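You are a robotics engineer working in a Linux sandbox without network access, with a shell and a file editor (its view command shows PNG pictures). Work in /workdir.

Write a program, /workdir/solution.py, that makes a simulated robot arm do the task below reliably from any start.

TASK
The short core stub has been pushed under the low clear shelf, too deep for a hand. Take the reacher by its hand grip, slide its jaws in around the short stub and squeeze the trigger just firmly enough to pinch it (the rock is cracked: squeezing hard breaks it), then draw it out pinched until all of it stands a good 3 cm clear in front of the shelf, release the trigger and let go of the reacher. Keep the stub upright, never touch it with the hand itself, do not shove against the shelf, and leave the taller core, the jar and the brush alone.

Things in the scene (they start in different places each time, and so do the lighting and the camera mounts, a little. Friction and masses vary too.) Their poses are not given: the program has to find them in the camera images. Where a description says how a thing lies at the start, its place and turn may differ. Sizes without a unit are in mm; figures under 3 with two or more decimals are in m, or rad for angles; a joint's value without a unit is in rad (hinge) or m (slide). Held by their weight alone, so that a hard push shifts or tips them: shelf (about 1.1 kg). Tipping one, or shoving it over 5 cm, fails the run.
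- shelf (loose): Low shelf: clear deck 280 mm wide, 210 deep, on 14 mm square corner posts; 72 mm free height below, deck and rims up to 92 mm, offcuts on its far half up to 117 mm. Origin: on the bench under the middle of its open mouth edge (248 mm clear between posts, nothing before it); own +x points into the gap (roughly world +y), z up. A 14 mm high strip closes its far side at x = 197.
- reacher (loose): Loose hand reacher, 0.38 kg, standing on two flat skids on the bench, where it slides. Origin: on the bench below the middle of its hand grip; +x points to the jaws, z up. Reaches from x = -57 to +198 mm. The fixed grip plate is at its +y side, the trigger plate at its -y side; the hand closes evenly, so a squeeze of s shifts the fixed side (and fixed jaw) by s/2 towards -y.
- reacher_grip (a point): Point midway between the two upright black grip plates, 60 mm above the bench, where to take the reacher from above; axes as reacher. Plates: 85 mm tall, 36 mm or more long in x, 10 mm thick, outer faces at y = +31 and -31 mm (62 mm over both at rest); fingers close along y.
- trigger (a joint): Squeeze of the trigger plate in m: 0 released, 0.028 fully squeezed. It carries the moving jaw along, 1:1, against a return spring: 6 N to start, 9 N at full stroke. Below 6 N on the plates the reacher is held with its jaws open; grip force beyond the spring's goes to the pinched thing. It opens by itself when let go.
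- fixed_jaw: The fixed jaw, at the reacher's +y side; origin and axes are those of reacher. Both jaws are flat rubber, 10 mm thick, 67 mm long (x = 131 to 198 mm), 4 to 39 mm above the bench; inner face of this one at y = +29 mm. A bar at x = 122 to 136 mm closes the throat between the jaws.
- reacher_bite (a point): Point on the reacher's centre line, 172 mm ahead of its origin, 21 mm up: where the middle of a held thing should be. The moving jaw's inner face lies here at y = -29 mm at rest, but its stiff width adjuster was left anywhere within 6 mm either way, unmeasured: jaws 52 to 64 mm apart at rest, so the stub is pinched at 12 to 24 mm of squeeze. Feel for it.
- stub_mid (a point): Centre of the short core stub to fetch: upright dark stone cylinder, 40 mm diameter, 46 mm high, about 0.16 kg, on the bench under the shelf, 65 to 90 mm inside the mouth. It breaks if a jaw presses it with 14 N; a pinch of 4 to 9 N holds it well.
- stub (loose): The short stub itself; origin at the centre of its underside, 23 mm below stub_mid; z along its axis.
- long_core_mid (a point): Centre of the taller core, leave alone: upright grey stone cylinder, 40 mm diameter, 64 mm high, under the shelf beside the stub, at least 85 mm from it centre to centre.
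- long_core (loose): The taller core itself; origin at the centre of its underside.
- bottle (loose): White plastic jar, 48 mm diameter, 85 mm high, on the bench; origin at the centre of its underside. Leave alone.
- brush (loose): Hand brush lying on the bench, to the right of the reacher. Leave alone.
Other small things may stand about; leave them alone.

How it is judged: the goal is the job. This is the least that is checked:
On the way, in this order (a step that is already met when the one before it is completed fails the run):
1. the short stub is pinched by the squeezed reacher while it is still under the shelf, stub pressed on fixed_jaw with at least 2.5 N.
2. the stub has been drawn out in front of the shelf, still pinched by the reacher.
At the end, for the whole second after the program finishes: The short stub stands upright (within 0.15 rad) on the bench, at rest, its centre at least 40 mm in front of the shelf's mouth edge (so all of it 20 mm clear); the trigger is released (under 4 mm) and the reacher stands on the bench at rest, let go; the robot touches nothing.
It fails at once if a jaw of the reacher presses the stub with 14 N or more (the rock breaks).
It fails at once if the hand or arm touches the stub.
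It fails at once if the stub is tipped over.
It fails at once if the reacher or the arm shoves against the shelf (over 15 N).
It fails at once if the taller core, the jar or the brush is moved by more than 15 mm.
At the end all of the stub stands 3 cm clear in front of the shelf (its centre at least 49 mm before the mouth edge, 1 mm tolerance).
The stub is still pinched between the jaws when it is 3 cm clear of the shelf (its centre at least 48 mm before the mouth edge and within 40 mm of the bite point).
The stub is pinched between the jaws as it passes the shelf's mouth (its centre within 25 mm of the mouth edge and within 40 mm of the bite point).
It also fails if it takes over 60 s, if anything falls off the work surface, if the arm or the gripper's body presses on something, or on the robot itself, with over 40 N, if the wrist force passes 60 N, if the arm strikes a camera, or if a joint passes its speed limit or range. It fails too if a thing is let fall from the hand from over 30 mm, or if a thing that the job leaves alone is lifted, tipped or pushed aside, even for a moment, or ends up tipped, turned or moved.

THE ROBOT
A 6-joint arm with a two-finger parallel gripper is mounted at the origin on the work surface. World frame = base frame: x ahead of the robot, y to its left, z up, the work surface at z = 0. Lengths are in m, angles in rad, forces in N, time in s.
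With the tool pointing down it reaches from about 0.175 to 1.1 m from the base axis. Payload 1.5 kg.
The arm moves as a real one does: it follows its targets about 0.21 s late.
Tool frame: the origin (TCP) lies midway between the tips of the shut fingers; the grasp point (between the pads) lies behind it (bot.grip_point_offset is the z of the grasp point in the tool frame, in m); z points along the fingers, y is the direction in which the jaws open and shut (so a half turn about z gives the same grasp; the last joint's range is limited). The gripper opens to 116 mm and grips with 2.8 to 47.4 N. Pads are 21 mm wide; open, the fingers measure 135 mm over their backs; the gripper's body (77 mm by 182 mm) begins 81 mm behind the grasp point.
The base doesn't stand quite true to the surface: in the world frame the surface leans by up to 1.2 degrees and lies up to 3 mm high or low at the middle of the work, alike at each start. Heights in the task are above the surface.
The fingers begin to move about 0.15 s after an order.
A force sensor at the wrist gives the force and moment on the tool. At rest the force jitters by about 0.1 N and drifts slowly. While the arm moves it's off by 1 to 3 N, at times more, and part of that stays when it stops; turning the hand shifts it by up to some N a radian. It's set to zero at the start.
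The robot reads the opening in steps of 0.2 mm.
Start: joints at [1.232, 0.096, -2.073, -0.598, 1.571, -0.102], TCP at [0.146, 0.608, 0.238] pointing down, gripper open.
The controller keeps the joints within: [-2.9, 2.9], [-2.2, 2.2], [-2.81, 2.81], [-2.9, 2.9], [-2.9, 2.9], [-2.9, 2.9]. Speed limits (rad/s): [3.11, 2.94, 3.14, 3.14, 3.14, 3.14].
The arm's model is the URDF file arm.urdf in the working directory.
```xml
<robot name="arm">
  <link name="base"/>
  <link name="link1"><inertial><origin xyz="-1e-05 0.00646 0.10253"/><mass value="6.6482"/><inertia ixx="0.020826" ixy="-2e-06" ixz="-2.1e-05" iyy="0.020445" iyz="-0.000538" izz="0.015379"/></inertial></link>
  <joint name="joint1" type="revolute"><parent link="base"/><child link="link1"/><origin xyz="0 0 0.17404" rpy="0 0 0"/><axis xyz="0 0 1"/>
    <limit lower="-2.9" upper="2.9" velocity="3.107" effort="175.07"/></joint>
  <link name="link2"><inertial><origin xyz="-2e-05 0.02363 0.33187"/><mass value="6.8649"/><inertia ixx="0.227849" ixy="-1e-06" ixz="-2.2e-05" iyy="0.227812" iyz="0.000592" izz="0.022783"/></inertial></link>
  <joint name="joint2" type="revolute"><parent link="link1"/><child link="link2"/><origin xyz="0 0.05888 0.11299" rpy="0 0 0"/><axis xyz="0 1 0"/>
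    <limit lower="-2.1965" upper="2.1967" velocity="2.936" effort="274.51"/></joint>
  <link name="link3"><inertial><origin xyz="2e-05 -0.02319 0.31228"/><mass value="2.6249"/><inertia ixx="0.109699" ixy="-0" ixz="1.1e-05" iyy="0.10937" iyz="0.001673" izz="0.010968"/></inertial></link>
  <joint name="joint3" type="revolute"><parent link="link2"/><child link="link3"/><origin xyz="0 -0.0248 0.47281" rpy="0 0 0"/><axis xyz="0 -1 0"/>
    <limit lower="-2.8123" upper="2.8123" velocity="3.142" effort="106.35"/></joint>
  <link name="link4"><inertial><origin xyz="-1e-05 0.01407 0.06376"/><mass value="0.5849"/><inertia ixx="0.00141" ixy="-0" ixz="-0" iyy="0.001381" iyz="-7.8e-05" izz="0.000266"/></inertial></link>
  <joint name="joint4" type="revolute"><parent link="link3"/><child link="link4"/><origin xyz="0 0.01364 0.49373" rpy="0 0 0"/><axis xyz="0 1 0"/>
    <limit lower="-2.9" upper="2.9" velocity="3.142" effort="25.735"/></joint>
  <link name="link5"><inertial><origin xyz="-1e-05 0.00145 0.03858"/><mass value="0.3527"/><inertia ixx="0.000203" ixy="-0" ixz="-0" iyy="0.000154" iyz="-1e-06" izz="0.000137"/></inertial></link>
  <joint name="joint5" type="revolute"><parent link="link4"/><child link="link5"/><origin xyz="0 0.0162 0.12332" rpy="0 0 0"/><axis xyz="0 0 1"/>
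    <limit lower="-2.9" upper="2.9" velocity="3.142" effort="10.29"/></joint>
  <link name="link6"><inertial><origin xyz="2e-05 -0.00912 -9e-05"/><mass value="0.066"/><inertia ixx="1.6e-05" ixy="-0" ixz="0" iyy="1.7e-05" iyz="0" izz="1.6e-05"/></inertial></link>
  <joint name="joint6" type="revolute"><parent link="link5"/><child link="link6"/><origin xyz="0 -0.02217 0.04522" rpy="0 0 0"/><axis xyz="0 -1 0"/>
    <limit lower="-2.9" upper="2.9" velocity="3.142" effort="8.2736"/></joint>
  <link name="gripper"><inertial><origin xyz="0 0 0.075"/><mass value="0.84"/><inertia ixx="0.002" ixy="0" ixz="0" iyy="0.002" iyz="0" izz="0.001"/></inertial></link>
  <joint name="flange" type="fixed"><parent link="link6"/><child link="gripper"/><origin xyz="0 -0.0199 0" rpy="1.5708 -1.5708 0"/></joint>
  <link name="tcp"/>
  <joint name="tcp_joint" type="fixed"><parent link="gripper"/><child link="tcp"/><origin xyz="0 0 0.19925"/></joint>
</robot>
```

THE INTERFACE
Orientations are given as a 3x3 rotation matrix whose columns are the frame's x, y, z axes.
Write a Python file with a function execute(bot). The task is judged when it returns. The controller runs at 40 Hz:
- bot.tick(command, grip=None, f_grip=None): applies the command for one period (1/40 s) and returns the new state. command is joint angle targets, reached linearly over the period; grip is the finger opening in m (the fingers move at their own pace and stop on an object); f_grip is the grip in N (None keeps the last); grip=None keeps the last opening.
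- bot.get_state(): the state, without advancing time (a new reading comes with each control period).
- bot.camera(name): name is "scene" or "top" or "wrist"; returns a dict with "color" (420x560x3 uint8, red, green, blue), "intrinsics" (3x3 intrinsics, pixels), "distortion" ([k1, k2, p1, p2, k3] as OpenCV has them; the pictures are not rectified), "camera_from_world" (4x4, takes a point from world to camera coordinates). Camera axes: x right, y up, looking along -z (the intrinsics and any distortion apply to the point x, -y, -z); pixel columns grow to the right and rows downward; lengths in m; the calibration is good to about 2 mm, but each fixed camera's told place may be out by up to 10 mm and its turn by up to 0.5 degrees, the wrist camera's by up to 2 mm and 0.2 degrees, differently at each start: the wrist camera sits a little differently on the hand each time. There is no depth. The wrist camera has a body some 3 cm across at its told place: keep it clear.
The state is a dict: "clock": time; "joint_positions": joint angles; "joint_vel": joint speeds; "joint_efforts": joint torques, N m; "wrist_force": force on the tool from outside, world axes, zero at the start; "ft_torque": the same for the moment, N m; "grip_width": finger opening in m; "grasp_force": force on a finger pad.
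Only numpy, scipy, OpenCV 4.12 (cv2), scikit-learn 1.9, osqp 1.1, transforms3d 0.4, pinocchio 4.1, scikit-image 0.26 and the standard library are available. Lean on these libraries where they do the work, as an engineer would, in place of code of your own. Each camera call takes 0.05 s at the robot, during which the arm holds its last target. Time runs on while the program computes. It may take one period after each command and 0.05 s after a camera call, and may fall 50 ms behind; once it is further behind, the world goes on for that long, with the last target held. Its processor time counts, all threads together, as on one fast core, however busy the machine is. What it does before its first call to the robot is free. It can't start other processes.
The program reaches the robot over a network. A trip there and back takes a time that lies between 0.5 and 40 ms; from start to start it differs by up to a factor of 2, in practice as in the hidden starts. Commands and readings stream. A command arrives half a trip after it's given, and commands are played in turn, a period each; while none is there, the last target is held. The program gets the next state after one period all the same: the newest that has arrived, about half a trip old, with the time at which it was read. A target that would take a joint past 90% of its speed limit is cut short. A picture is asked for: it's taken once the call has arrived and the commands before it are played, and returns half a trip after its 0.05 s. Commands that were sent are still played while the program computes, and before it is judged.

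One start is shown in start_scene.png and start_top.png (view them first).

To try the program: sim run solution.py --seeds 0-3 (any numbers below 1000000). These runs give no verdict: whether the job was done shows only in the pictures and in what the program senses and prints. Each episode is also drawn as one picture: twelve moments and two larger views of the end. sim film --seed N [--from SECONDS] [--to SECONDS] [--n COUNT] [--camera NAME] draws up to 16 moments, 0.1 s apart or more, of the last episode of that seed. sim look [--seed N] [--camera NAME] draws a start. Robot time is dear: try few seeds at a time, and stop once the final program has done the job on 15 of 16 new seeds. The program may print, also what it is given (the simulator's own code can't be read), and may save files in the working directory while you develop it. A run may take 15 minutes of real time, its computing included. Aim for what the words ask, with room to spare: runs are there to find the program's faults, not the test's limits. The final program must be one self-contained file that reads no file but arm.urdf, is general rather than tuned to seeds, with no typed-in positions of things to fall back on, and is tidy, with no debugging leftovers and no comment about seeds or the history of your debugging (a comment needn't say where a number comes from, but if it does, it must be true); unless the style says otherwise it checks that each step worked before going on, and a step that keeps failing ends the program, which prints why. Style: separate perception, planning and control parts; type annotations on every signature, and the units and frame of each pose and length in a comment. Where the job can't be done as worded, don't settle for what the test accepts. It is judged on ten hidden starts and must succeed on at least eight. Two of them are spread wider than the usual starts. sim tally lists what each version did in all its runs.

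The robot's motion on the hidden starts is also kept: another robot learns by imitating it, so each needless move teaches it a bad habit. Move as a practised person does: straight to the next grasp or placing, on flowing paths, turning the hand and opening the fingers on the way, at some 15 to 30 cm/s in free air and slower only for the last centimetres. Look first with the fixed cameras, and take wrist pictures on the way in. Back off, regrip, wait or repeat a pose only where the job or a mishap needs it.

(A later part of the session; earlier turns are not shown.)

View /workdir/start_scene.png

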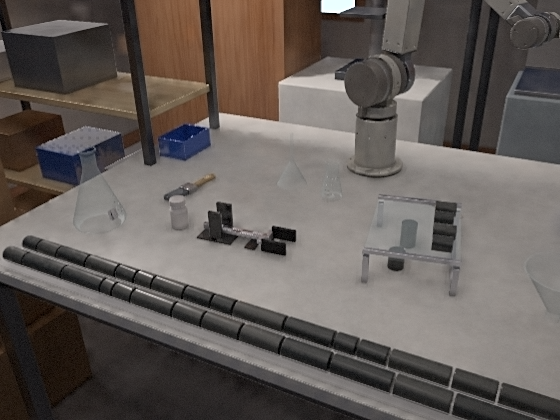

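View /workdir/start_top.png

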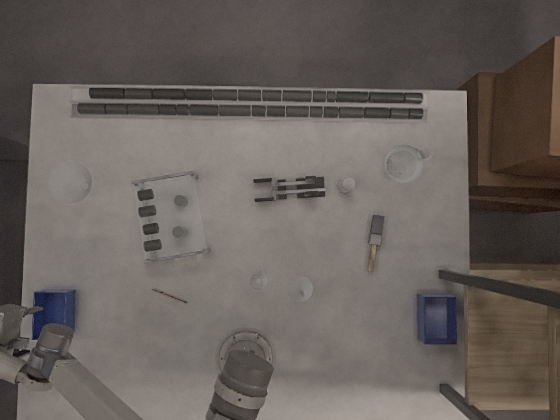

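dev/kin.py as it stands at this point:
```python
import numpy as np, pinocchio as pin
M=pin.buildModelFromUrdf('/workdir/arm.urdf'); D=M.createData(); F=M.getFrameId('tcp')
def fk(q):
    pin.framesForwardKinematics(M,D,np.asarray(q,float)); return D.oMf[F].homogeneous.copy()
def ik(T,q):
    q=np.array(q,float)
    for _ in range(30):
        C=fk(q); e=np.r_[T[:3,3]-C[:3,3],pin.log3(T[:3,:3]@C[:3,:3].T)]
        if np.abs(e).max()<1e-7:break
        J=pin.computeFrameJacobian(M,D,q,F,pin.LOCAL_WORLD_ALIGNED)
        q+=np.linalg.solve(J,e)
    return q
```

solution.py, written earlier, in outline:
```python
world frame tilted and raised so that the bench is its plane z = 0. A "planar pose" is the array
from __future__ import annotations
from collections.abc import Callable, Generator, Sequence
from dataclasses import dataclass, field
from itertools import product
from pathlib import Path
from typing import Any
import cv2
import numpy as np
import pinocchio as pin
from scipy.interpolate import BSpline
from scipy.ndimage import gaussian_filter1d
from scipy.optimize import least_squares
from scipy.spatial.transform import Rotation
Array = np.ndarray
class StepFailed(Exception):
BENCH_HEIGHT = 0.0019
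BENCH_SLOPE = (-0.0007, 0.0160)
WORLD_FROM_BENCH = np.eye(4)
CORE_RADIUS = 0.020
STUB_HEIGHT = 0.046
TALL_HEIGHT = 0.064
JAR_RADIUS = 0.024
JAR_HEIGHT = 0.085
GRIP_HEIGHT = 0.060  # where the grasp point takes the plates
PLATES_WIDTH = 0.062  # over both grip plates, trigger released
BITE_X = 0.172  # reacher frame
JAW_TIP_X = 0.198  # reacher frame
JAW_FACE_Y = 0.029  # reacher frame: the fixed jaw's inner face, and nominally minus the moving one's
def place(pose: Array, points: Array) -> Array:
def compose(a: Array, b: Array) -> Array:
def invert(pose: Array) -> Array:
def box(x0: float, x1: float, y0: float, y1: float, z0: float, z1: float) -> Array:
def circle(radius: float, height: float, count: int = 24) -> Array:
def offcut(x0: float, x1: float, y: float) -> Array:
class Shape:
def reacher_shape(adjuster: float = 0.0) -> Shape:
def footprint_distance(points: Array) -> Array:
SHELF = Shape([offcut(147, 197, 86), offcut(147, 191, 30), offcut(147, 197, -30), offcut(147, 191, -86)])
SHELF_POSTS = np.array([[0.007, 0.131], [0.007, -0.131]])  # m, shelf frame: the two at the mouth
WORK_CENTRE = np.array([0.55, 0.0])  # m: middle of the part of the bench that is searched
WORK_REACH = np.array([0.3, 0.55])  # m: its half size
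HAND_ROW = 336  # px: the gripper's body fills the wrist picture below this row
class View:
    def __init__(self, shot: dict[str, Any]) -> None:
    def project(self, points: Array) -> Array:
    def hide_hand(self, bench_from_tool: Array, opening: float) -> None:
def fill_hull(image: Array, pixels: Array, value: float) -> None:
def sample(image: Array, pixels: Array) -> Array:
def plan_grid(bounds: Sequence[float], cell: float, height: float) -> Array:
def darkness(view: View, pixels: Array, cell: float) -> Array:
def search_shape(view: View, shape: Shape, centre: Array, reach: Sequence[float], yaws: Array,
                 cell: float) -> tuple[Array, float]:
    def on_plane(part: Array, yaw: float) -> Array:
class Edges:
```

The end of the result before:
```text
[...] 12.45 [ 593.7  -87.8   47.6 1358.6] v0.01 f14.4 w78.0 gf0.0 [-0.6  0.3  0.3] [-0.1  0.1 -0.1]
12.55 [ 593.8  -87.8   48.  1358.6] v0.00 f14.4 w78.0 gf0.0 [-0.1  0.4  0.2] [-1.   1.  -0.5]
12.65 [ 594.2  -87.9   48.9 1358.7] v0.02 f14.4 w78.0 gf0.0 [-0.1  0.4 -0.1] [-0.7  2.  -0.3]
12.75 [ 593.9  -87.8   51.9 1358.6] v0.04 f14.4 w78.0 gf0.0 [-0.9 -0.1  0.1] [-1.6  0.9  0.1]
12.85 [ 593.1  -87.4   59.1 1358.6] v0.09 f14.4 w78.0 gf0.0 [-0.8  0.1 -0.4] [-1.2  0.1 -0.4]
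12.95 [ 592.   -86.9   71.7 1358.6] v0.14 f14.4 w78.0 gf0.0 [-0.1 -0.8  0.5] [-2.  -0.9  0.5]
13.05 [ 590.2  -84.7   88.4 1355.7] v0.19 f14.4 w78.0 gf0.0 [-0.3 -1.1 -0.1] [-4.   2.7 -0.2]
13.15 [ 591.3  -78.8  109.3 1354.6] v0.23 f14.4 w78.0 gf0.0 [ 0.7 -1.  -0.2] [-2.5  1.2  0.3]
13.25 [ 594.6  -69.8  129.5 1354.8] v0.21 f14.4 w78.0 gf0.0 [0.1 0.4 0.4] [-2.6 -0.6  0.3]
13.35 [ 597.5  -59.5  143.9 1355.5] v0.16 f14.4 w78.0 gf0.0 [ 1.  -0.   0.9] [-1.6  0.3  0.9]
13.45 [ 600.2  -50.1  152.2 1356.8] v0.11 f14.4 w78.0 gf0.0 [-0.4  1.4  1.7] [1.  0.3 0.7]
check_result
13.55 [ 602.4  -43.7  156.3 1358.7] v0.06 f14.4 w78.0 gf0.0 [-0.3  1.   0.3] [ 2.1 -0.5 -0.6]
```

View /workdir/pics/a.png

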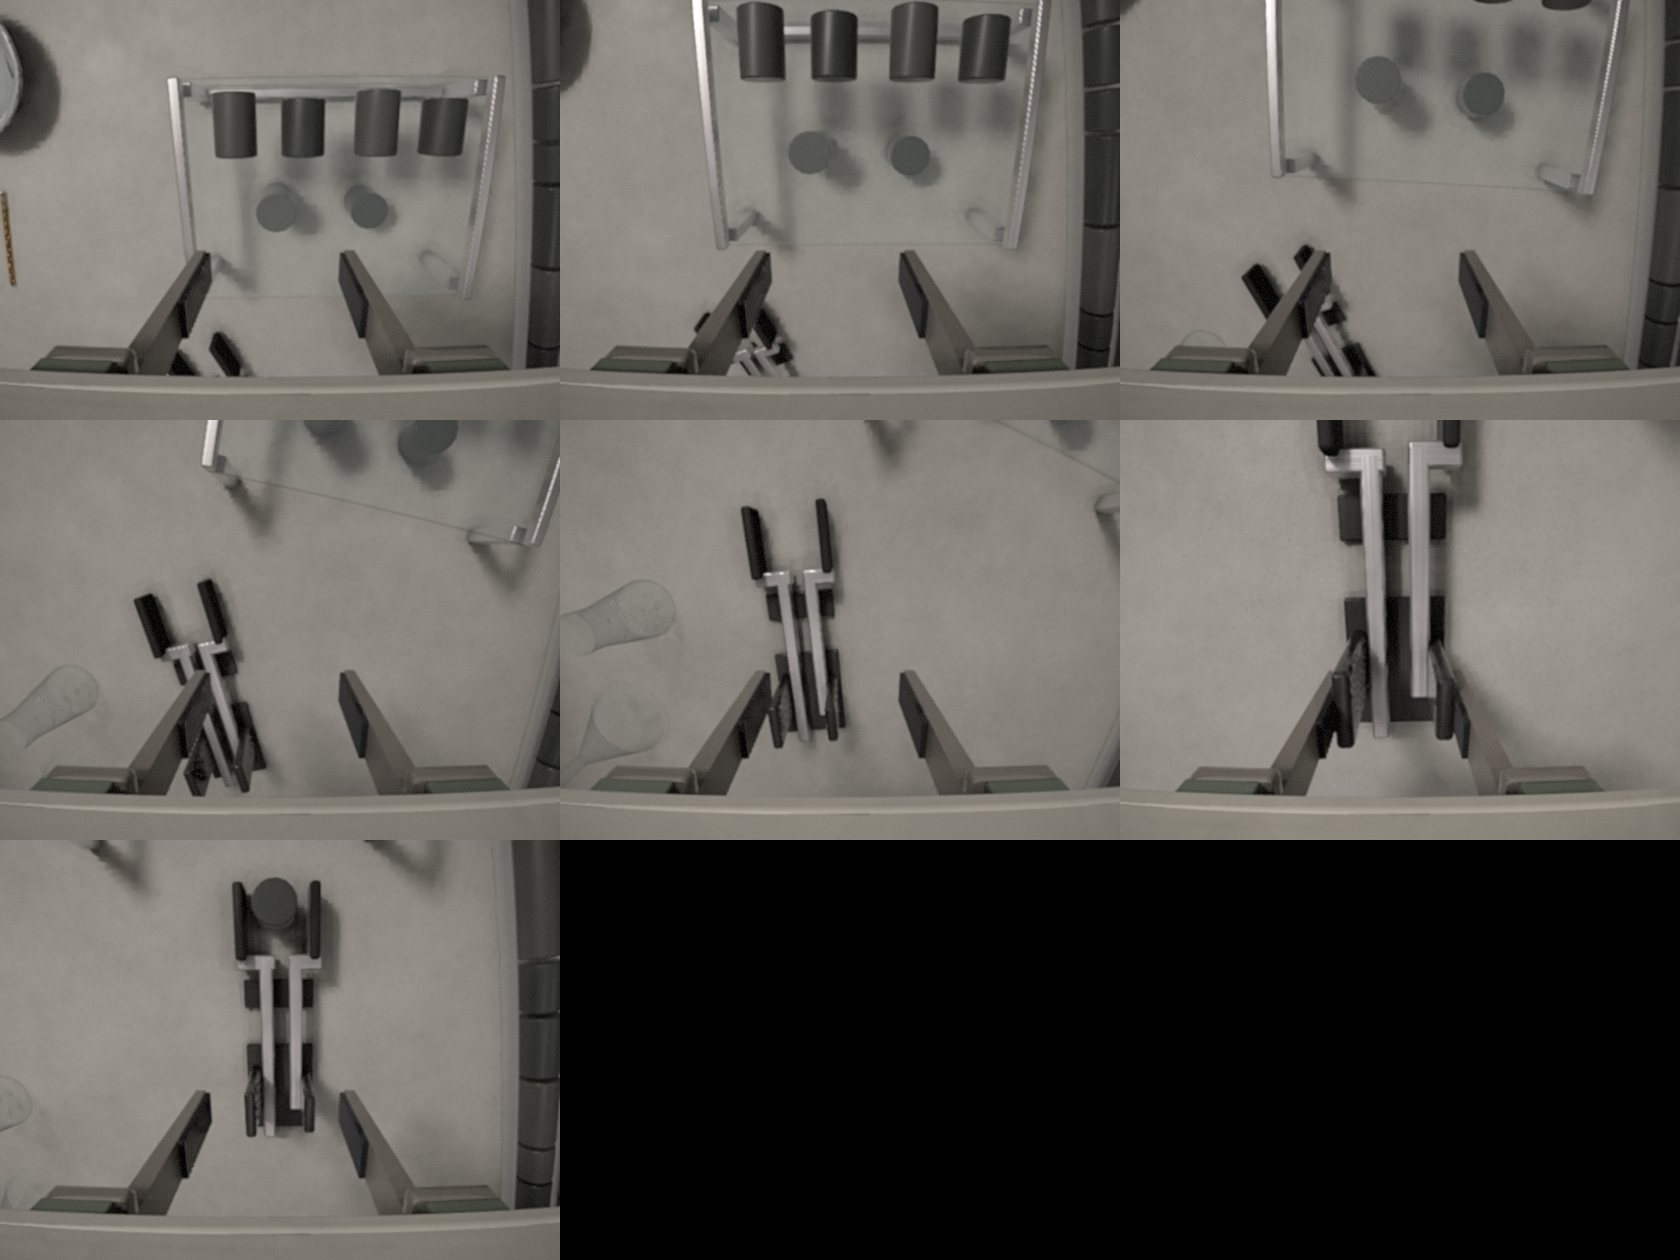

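```bash
cd /workdir; cat > dev/trk.py <<'E'
import sys,pickle;sys.path.insert(0,'.');sys.path.insert(0,'dev')
from solution import *
from kin import fk
np.set_printoptions(precision=1,suppress=True,linewidth=160)
d=pickle.load(open(f'data/{sys.argv[1]}.pkl','rb'));ev={i:n for n,i in d['ev']};L=d['layout']
H=lambda q:hand_of(np.linalg.solve(WORLD_FROM_BENCH,fk(q)))
for i,(q,g,f,st) in enumerate(d['log']):
    if i in ev: print(ev[i])
    if i%6==0 and i>180:
        t,m=H(q),H(st['joint_positions'])
        print('%.2f'%st['clock'],'stub in target',place(invert(planar(t)),L['stub'])*1e3,'in measured',place(invert(planar(m)),L['stub'])*1e3,np.array([t[2],m[2]])*1e3,'dq',(q-st['joint_positions'])*1e3,st['wrist_force'],'%.1f %.1f'%(f,st['grip_width']*1e3))
c=d['pics'][0][2];X=c['camera_from_world']@fk(d['log'][0][3]['joint_positions'])
for n,i,c in d['pics'][3:]:
    print(hand_of(np.linalg.solve(c['camera_from_world']@WORLD_FROM_BENCH,X))*1e3,H(d['log'][i-1][3]['joint_positions'])*1e3)
E
python3 dev/trk.py r_598_154
```

```text
approach
grasp
5.14 stub in target [ 278.6 -273.1] in measured [ 277.8 -272.1] [62.  79.1] dq [ -1.8  53.8  -0.8 -50.2  -1.   -3.2] [-4.  -0.8 -1.8] 5.0 78.0
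5.29 stub in target [ 279.  -273.1] in measured [ 278.3 -272.6] [52.1 66.9] dq [ -0.9  47.7  -0.7 -46.5  -1.   -1.3] [-1.9 -0.7 -0.3] 5.0 78.0
5.44 stub in target [ 279.1 -273.1] in measured [ 278.6 -273. ] [48.6 56.2] dq [ -0.4  25.2  -0.3 -25.6  -0.9  -0.3] [-2.6 -0.1  0.3] 5.0 78.0
5.59 stub in target [ 279.1 -273.1] in measured [ 278.6 -273.5] [48.5 50. ] dq [-0.1  5.9  0.1 -7.7 -0.3 -0.1] [-2.9  0.3  0.2] 5.0 78.0
5.74 stub in target [ 279.1 -273.1] in measured [ 278.9 -273.1] [48.5 49. ] dq [-0.1  1.9  0.1 -1.8 -0.2  0. ] [-2.2 -0.2  0.3] 5.0 73.6
5.89 stub in target [ 279.1 -273.1] in measured [ 279.1 -273. ] [48.5 49.1] dq [-0.1  1.4  0.1 -0.3 -0.1  0. ] [-4.2  0.7  3.5] 5.0 61.9
slide_in
6.04 stub in target [ 279.4 -272. ] in measured [ 279.2 -272.9] [48.5 49.1] dq [ 1.   1.8  1.2  0.9 -0.1  2.9] [-5.   1.3  6.8] 5.0 61.9
6.19 stub in target [ 283.2 -257.8] in measured [ 279.4 -272.6] [48.5 49. ] dq [14.   9.9 15.   6.8  0.  37.1] [-5.4  0.7 10. ] 5.0 61.9
6.34 stub in target [ 290.2 -224.3] in measured [ 285.4 -264.4] [48.5 47.7] dq [40.2 24.7 44.8 20.1  2.3 91.2] [-6.7 -2.2 10.5] 5.0 62.3
6.49 stub in target [ 294.8 -184.6] in measured [ 292.8 -238.2] [48.5 47.7] dq [ 51.9  33.1  61.1  29.7   2.5 121.6] [-6.6 -1.6  6.5] 5.0 62.1
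6.64 stub in target [ 295.6 -145.2] in measured [ 298.4 -201.9] [48.5 47.7] dq [ 52.4  35.2  65.4  32.    2.6 128.9] [-4.2 -2.   7.8] 5.0 62.1
6.79 stub in target [ 292.4 -106.7] in measured [ 300.7 -163. ] [48.5 47.7] dq [ 50.4  35.8  67.4  33.6   2.7 128.7] [-4.5 -2.3  7.4] 5.0 62.1
6.94 stub in target [285.5 -69.4] in measured [ 299.3 -124. ] [48.5 47.7] dq [ 48.3  36.1  68.8  34.8   2.8 126.5] [-4.1 -1.4  8.6] 5.0 62.1
7.09 stub in target [275.2 -35.1] in measured [294.2 -85.9] [48.5 47.7] dq [ 45.7  35.4  68.2  35.1   2.9 121.1] [-4.4 -1.2  9. ] 5.0 62.1
7.24 stub in target [262.6  -7.9] in measured [285.4 -50.2] [48.5 47.7] dq [ 42.3  31.5  61.9  32.9   3.  107.3] [-3.  -0.8  6.4] 5.0 62.1
7.45 stub in target [246.4   0.5] in measured [270.7 -14.9] [48.5 47.7] dq [39.1 13.8 31.3 20.5  3.1 62. ] [-2.8 -1.   7.2] 5.0 62.1
7.60 stub in target [231.6   3.6] in measured [258.2  -3.2] [48.5 47.7] dq [42.1  7.7 20.6 16.   3.2 55.5] [-1.1 -2.2  5. ] 5.0 62.1
7.75 stub in target [219.9   4.5] in measured [243.6   1.8] [48.5 47.7] dq [37.1  5.6 16.6 14.2  3.2 41.8] [-1.6 -2.1  6. ] 5.0 62.1
7.90 stub in target [209.4   4.3] in measured [230.9   3.7] [48.5 47.7] dq [33.4  5.  15.4 13.6  3.2 31.2] [-0.6 -1.5  6.2] 5.0 62.1
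8.05 stub in target [198.9   4.1] in measured [219.8   4.2] [48.5 47.7] dq [32.3  5.1 15.5 13.6  3.3 27.7] [-0.8 -2.   4.8] 5.0 62.1
8.20 stub in target [188.4   3.9] in measured [209.3   4.3] [48.5 47.7] dq [32.   5.4 16.  13.8  3.3 26.7] [-1.4 -2.1  5.7] 5.0 62.1
8.35 stub in target [178.    3.7] in measured [198.8   4.2] [48.5 47.7] dq [31.6  5.6 16.4 14.   3.3 26.2] [-1.4 -3.5  6.1] 5.0 62.1
8.50 stub in target [172.4   3.6] in measured [188.5   4. ] [48.5 47.7] dq [24.2  4.3 13.9 12.9  3.3 18.9] [-0.7 -2.3  5.6] 5.0 62.1
pinch
8.65 stub in target [172.1   3.6] in measured [181.2   3.8] [48.5 47.7] dq [12.9  2.   9.6 11.1  3.3  8.5] [-0.7 -3.4  4.9] 6.2 62.1
8.80 stub in target [172.1   3.6] in measured [178.8   3.7] [48.5 47.7] dq [ 9.1  1.3  8.1 10.3  3.3  4.6] [-1.4 -2.3  6.7] 7.0 61.4
8.95 stub in target [172.1   3.6] in measured [178.4   3.6] [48.5 47.7] dq [ 8.4  1.3  8.  10.1  3.2  3.6] [-3.1 -2.   8.2] 7.7 60.6
9.10 stub in target [172.1   3.6] in measured [178.1   3.5] [48.5 47.7] dq [ 8.   1.3  8.  10.   3.1  3.3] [-3.9 -0.8  9.4] 8.4 59.4
9.25 stub in target [172.1   3.6] in measured [177.8   3.4] [48.5 47.7] dq [ 7.7  1.4  8.  10.   2.5  3.3] [-3.8  0.2  9.5] 9.1 55.2
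9.40 stub in target [172.1   3.6] in measured [177.6   3.3] [48.5 47.7] dq [ 7.5  1.4  8.  10.   2.3  3.3] [-3.7  0.5  9.5] 10.4 47.7
9.55 stub in target [172.1   3.6] in measured [177.6   3.5] [48.5 47.7] dq [ 7.5  1.3  7.9 10.   2.4  2.5] [-2.  -0.3  5.4] 12.8 44.2
9.70 stub in target [172.1   3.6] in measured [177.6   3.5] [48.5 47.7] dq [ 7.5  1.3  7.9 10.   2.4  2.5] [-2.3 -0.3  5.7] 14.4 44.0
9.85 stub in target [172.1   3.6] in measured [177.6   3.5] [48.5 47.7] dq [ 7.5  1.3  7.9 10.   2.4  2.5] [-2.2 -0.2  5.7] 14.4 44.0
draw
10.00 stub in target [172.1   3.6] in measured [177.6   3.5] [48.5 47.7] dq [ 7.5  1.3  7.8 10.   2.4  2.5] [-2.2 -0.3  5.6] 14.4 44.0
10.15 stub in target [175.7   3.6] in measured [177.6   3.5] [48.5 47.7] dq [ 1.8 -0.   5.4  8.9  2.4 -3.2] [-2.3 -0.3  5.6] 14.4 44.0
10.30 stub in target [190.1   3.6] in measured [177.7   3.2] [48.5 47.7] dq [-20.8  -4.9  -4.    4.8   2.  -23.9] [-0.3  1.6  4.1] 14.4 44.0
10.45 stub in target [208.1   3.6] in measured [184.9   4.2] [48.5 47.7] dq [-37.2 -10.4 -14.4  -0.1   0.6 -34.7] [-0.3  3.8  3. ] 14.4 44.0
10.60 stub in target [226.1   3.6] in measured [200.7   5.4] [48.5 47.7] dq [-40.4 -11.7 -17.8  -4.   -0.6 -38.7] [1.2 3.3 9.4] 14.4 44.0
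10.75 stub in target [244.1   3.6] in measured [218.5   5.2] [48.5 47.7] dq [-41.2 -10.5 -16.5  -5.4  -0.6 -39.9] [0.3 2.5 9.9] 14.4 44.0
10.90 stub in target [262.1   3.6] in measured [236.5   5.2] [48.5 47.7] dq [-41.7  -9.5 -14.7  -4.5  -0.7 -40.5] [1.3 3.  8.7] 14.4 44.0
11.05 stub in target [280.1   3.6] in measured [254.5   5.2] [48.5 47.7] dq [-41.9  -8.5 -13.   -3.8  -0.8 -40.8] [1.9 4.1 9.2] 14.4 44.0
11.20 stub in target [298.1   3.6] in measured [272.5   5.2] [48.5 47.7] dq [-42.2  -7.6 -11.2  -3.1  -0.9 -41. ] [-0.9  4.9  8.3] 14.4 44.0
11.35 stub in target [314.2   3.6] in measured [290.5   5.2] [48.5 47.7] dq [-39.2  -6.5  -9.2  -2.2  -1.  -38. ] [-0.3  3.5  9.6] 14.4 44.0
11.50 stub in target [320.1   3.6] in measured [307.1   5.4] [48.5 47.7] dq [-21.5  -5.2  -6.4  -1.   -1.1 -21.2] [0.3 3.  7.4] 14.4 44.0
11.65 stub in target [320.3   3.6] in measured [316.8   5.7] [48.5 47.7] dq [-5.6 -4.4 -4.7 -0.2 -1.1 -6.4] [ 0.5  3.3 10.1] 14.4 44.0
let_go
11.80 stub in target [320.3   3.6] in measured [319.5   5.5] [48.5 47.7] dq [-1.1 -4.3 -4.2 -0.  -1.1 -1.4] [0.5 3.7 9.4] 14.4 44.0
11.95 stub in target [320.3   3.6] in measured [320.2   5.5] [48.5 47.6] dq [ 0.  -4.3 -4.1  0.  -0.7 -0.4] [ 2.3 -0.1  5.5] 14.4 48.6
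12.10 stub in target [320.3   3.6] in measured [320.7   5. ] [48.5 47.2] dq [ 0.8 -4.4 -3.4 -0.3 -0.7  0.1] [ 0.1  0.1 -0.5] 14.4 66.7
12.25 stub in target [320.3   3.6] in measured [320.7   2.6] [48.5 46. ] dq [ 0.8 -3.8  0.4 -0.3 -0.2  0.1] [-0.3  0.5 -0.2] 14.4 77.4
12.40 stub in target [320.3   3.6] in measured [320.7   3. ] [48.5 47.3] dq [ 0.8 -1.6  0.7 -0.3 -0.1  0.1] [-0.6  0.4 -0.1] 14.4 78.0
12.55 stub in target [320.3   3.6] in measured [320.7   3.3] [50.8 48. ] dq [ 0.7 -5.7  0.7  5.2 -0.1  0.1] [-0.1  0.4  0.2] 14.4 78.0
12.70 stub in target [319.8   3.6] in measured [320.7   3.7] [64.3 50.1] dq [  1.1 -32.3   1.8  35.1  -0.    0.5] [-0.2 -0.4 -0.2] 14.4 78.0
12.85 stub in target [316.6   3.6] in measured [320.5   2.5] [91.1 59.1] dq [  5.8 -68.7   7.2  72.7   0.    5.2] [-0.8  0.1 -0.4] 14.4 78.0
13.00 stub in target [305.2   3.6] in measured [319.9   0.7] [126.1  79.6] dq [ 23.6 -91.2  21.3 105.2   0.1  21.5] [ 0.1 -1.5 -0.1] 14.4 78.0
13.15 stub in target [287.4   3.6] in measured [312.4   0.2] [149.4 109.3] dq [ 41.  -68.5  29.7  89.3   0.2  36.4] [ 0.7 -1.  -0.2] 14.4 78.0
13.30 stub in target [273.9   3.6] in measured [297.6   1.8] [158.3 137.5] dq [ 38.8 -29.8  23.   49.9   0.3  34.8] [ 1.2  0.  -0.2] 14.4 78.0
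13.45 stub in target [270.3   3.6] in measured [282.5   2.1] [160.  152.2] dq [19.9 -7.8 12.4 18.8  0.3 17.5] [-0.4  1.4  1.7] 14.4 78.0
check_result
13.60 stub in target [270.3   3.6] in measured [273.8   2.5] [160.  157.1] dq [ 5.6 -2.6  4.3  5.2  0.3  5.5] [-0.1  0.4 -0.4] 14.4 78.0
[ 565.   255.   186.5 1360.1] [ 564.   257.   186.6 1360. ]
[ 577.2  192.1  182.7 1376.3] [ 577.5  194.   182.9 1375.1]
[ 562.7  131.7  178.5 1431.5] [ 563.3  133.4  178.6 1429. ]
[ 520.4   45.8  170.7 1578.1] [ 521.4   47.5  170.9 1574.6]
[ 478.1  -26.5  158.9 1724.6] [ 478.9  -25.   159.3 1722. ]
[ 576.8  -50.7   47.7 1453.4] [ 575.7  -51.3   47.7 1456.4]
[ 603.1  -41.6  157.2 1359.2] [ 603.1  -41.8  157.1 1359.1]
```

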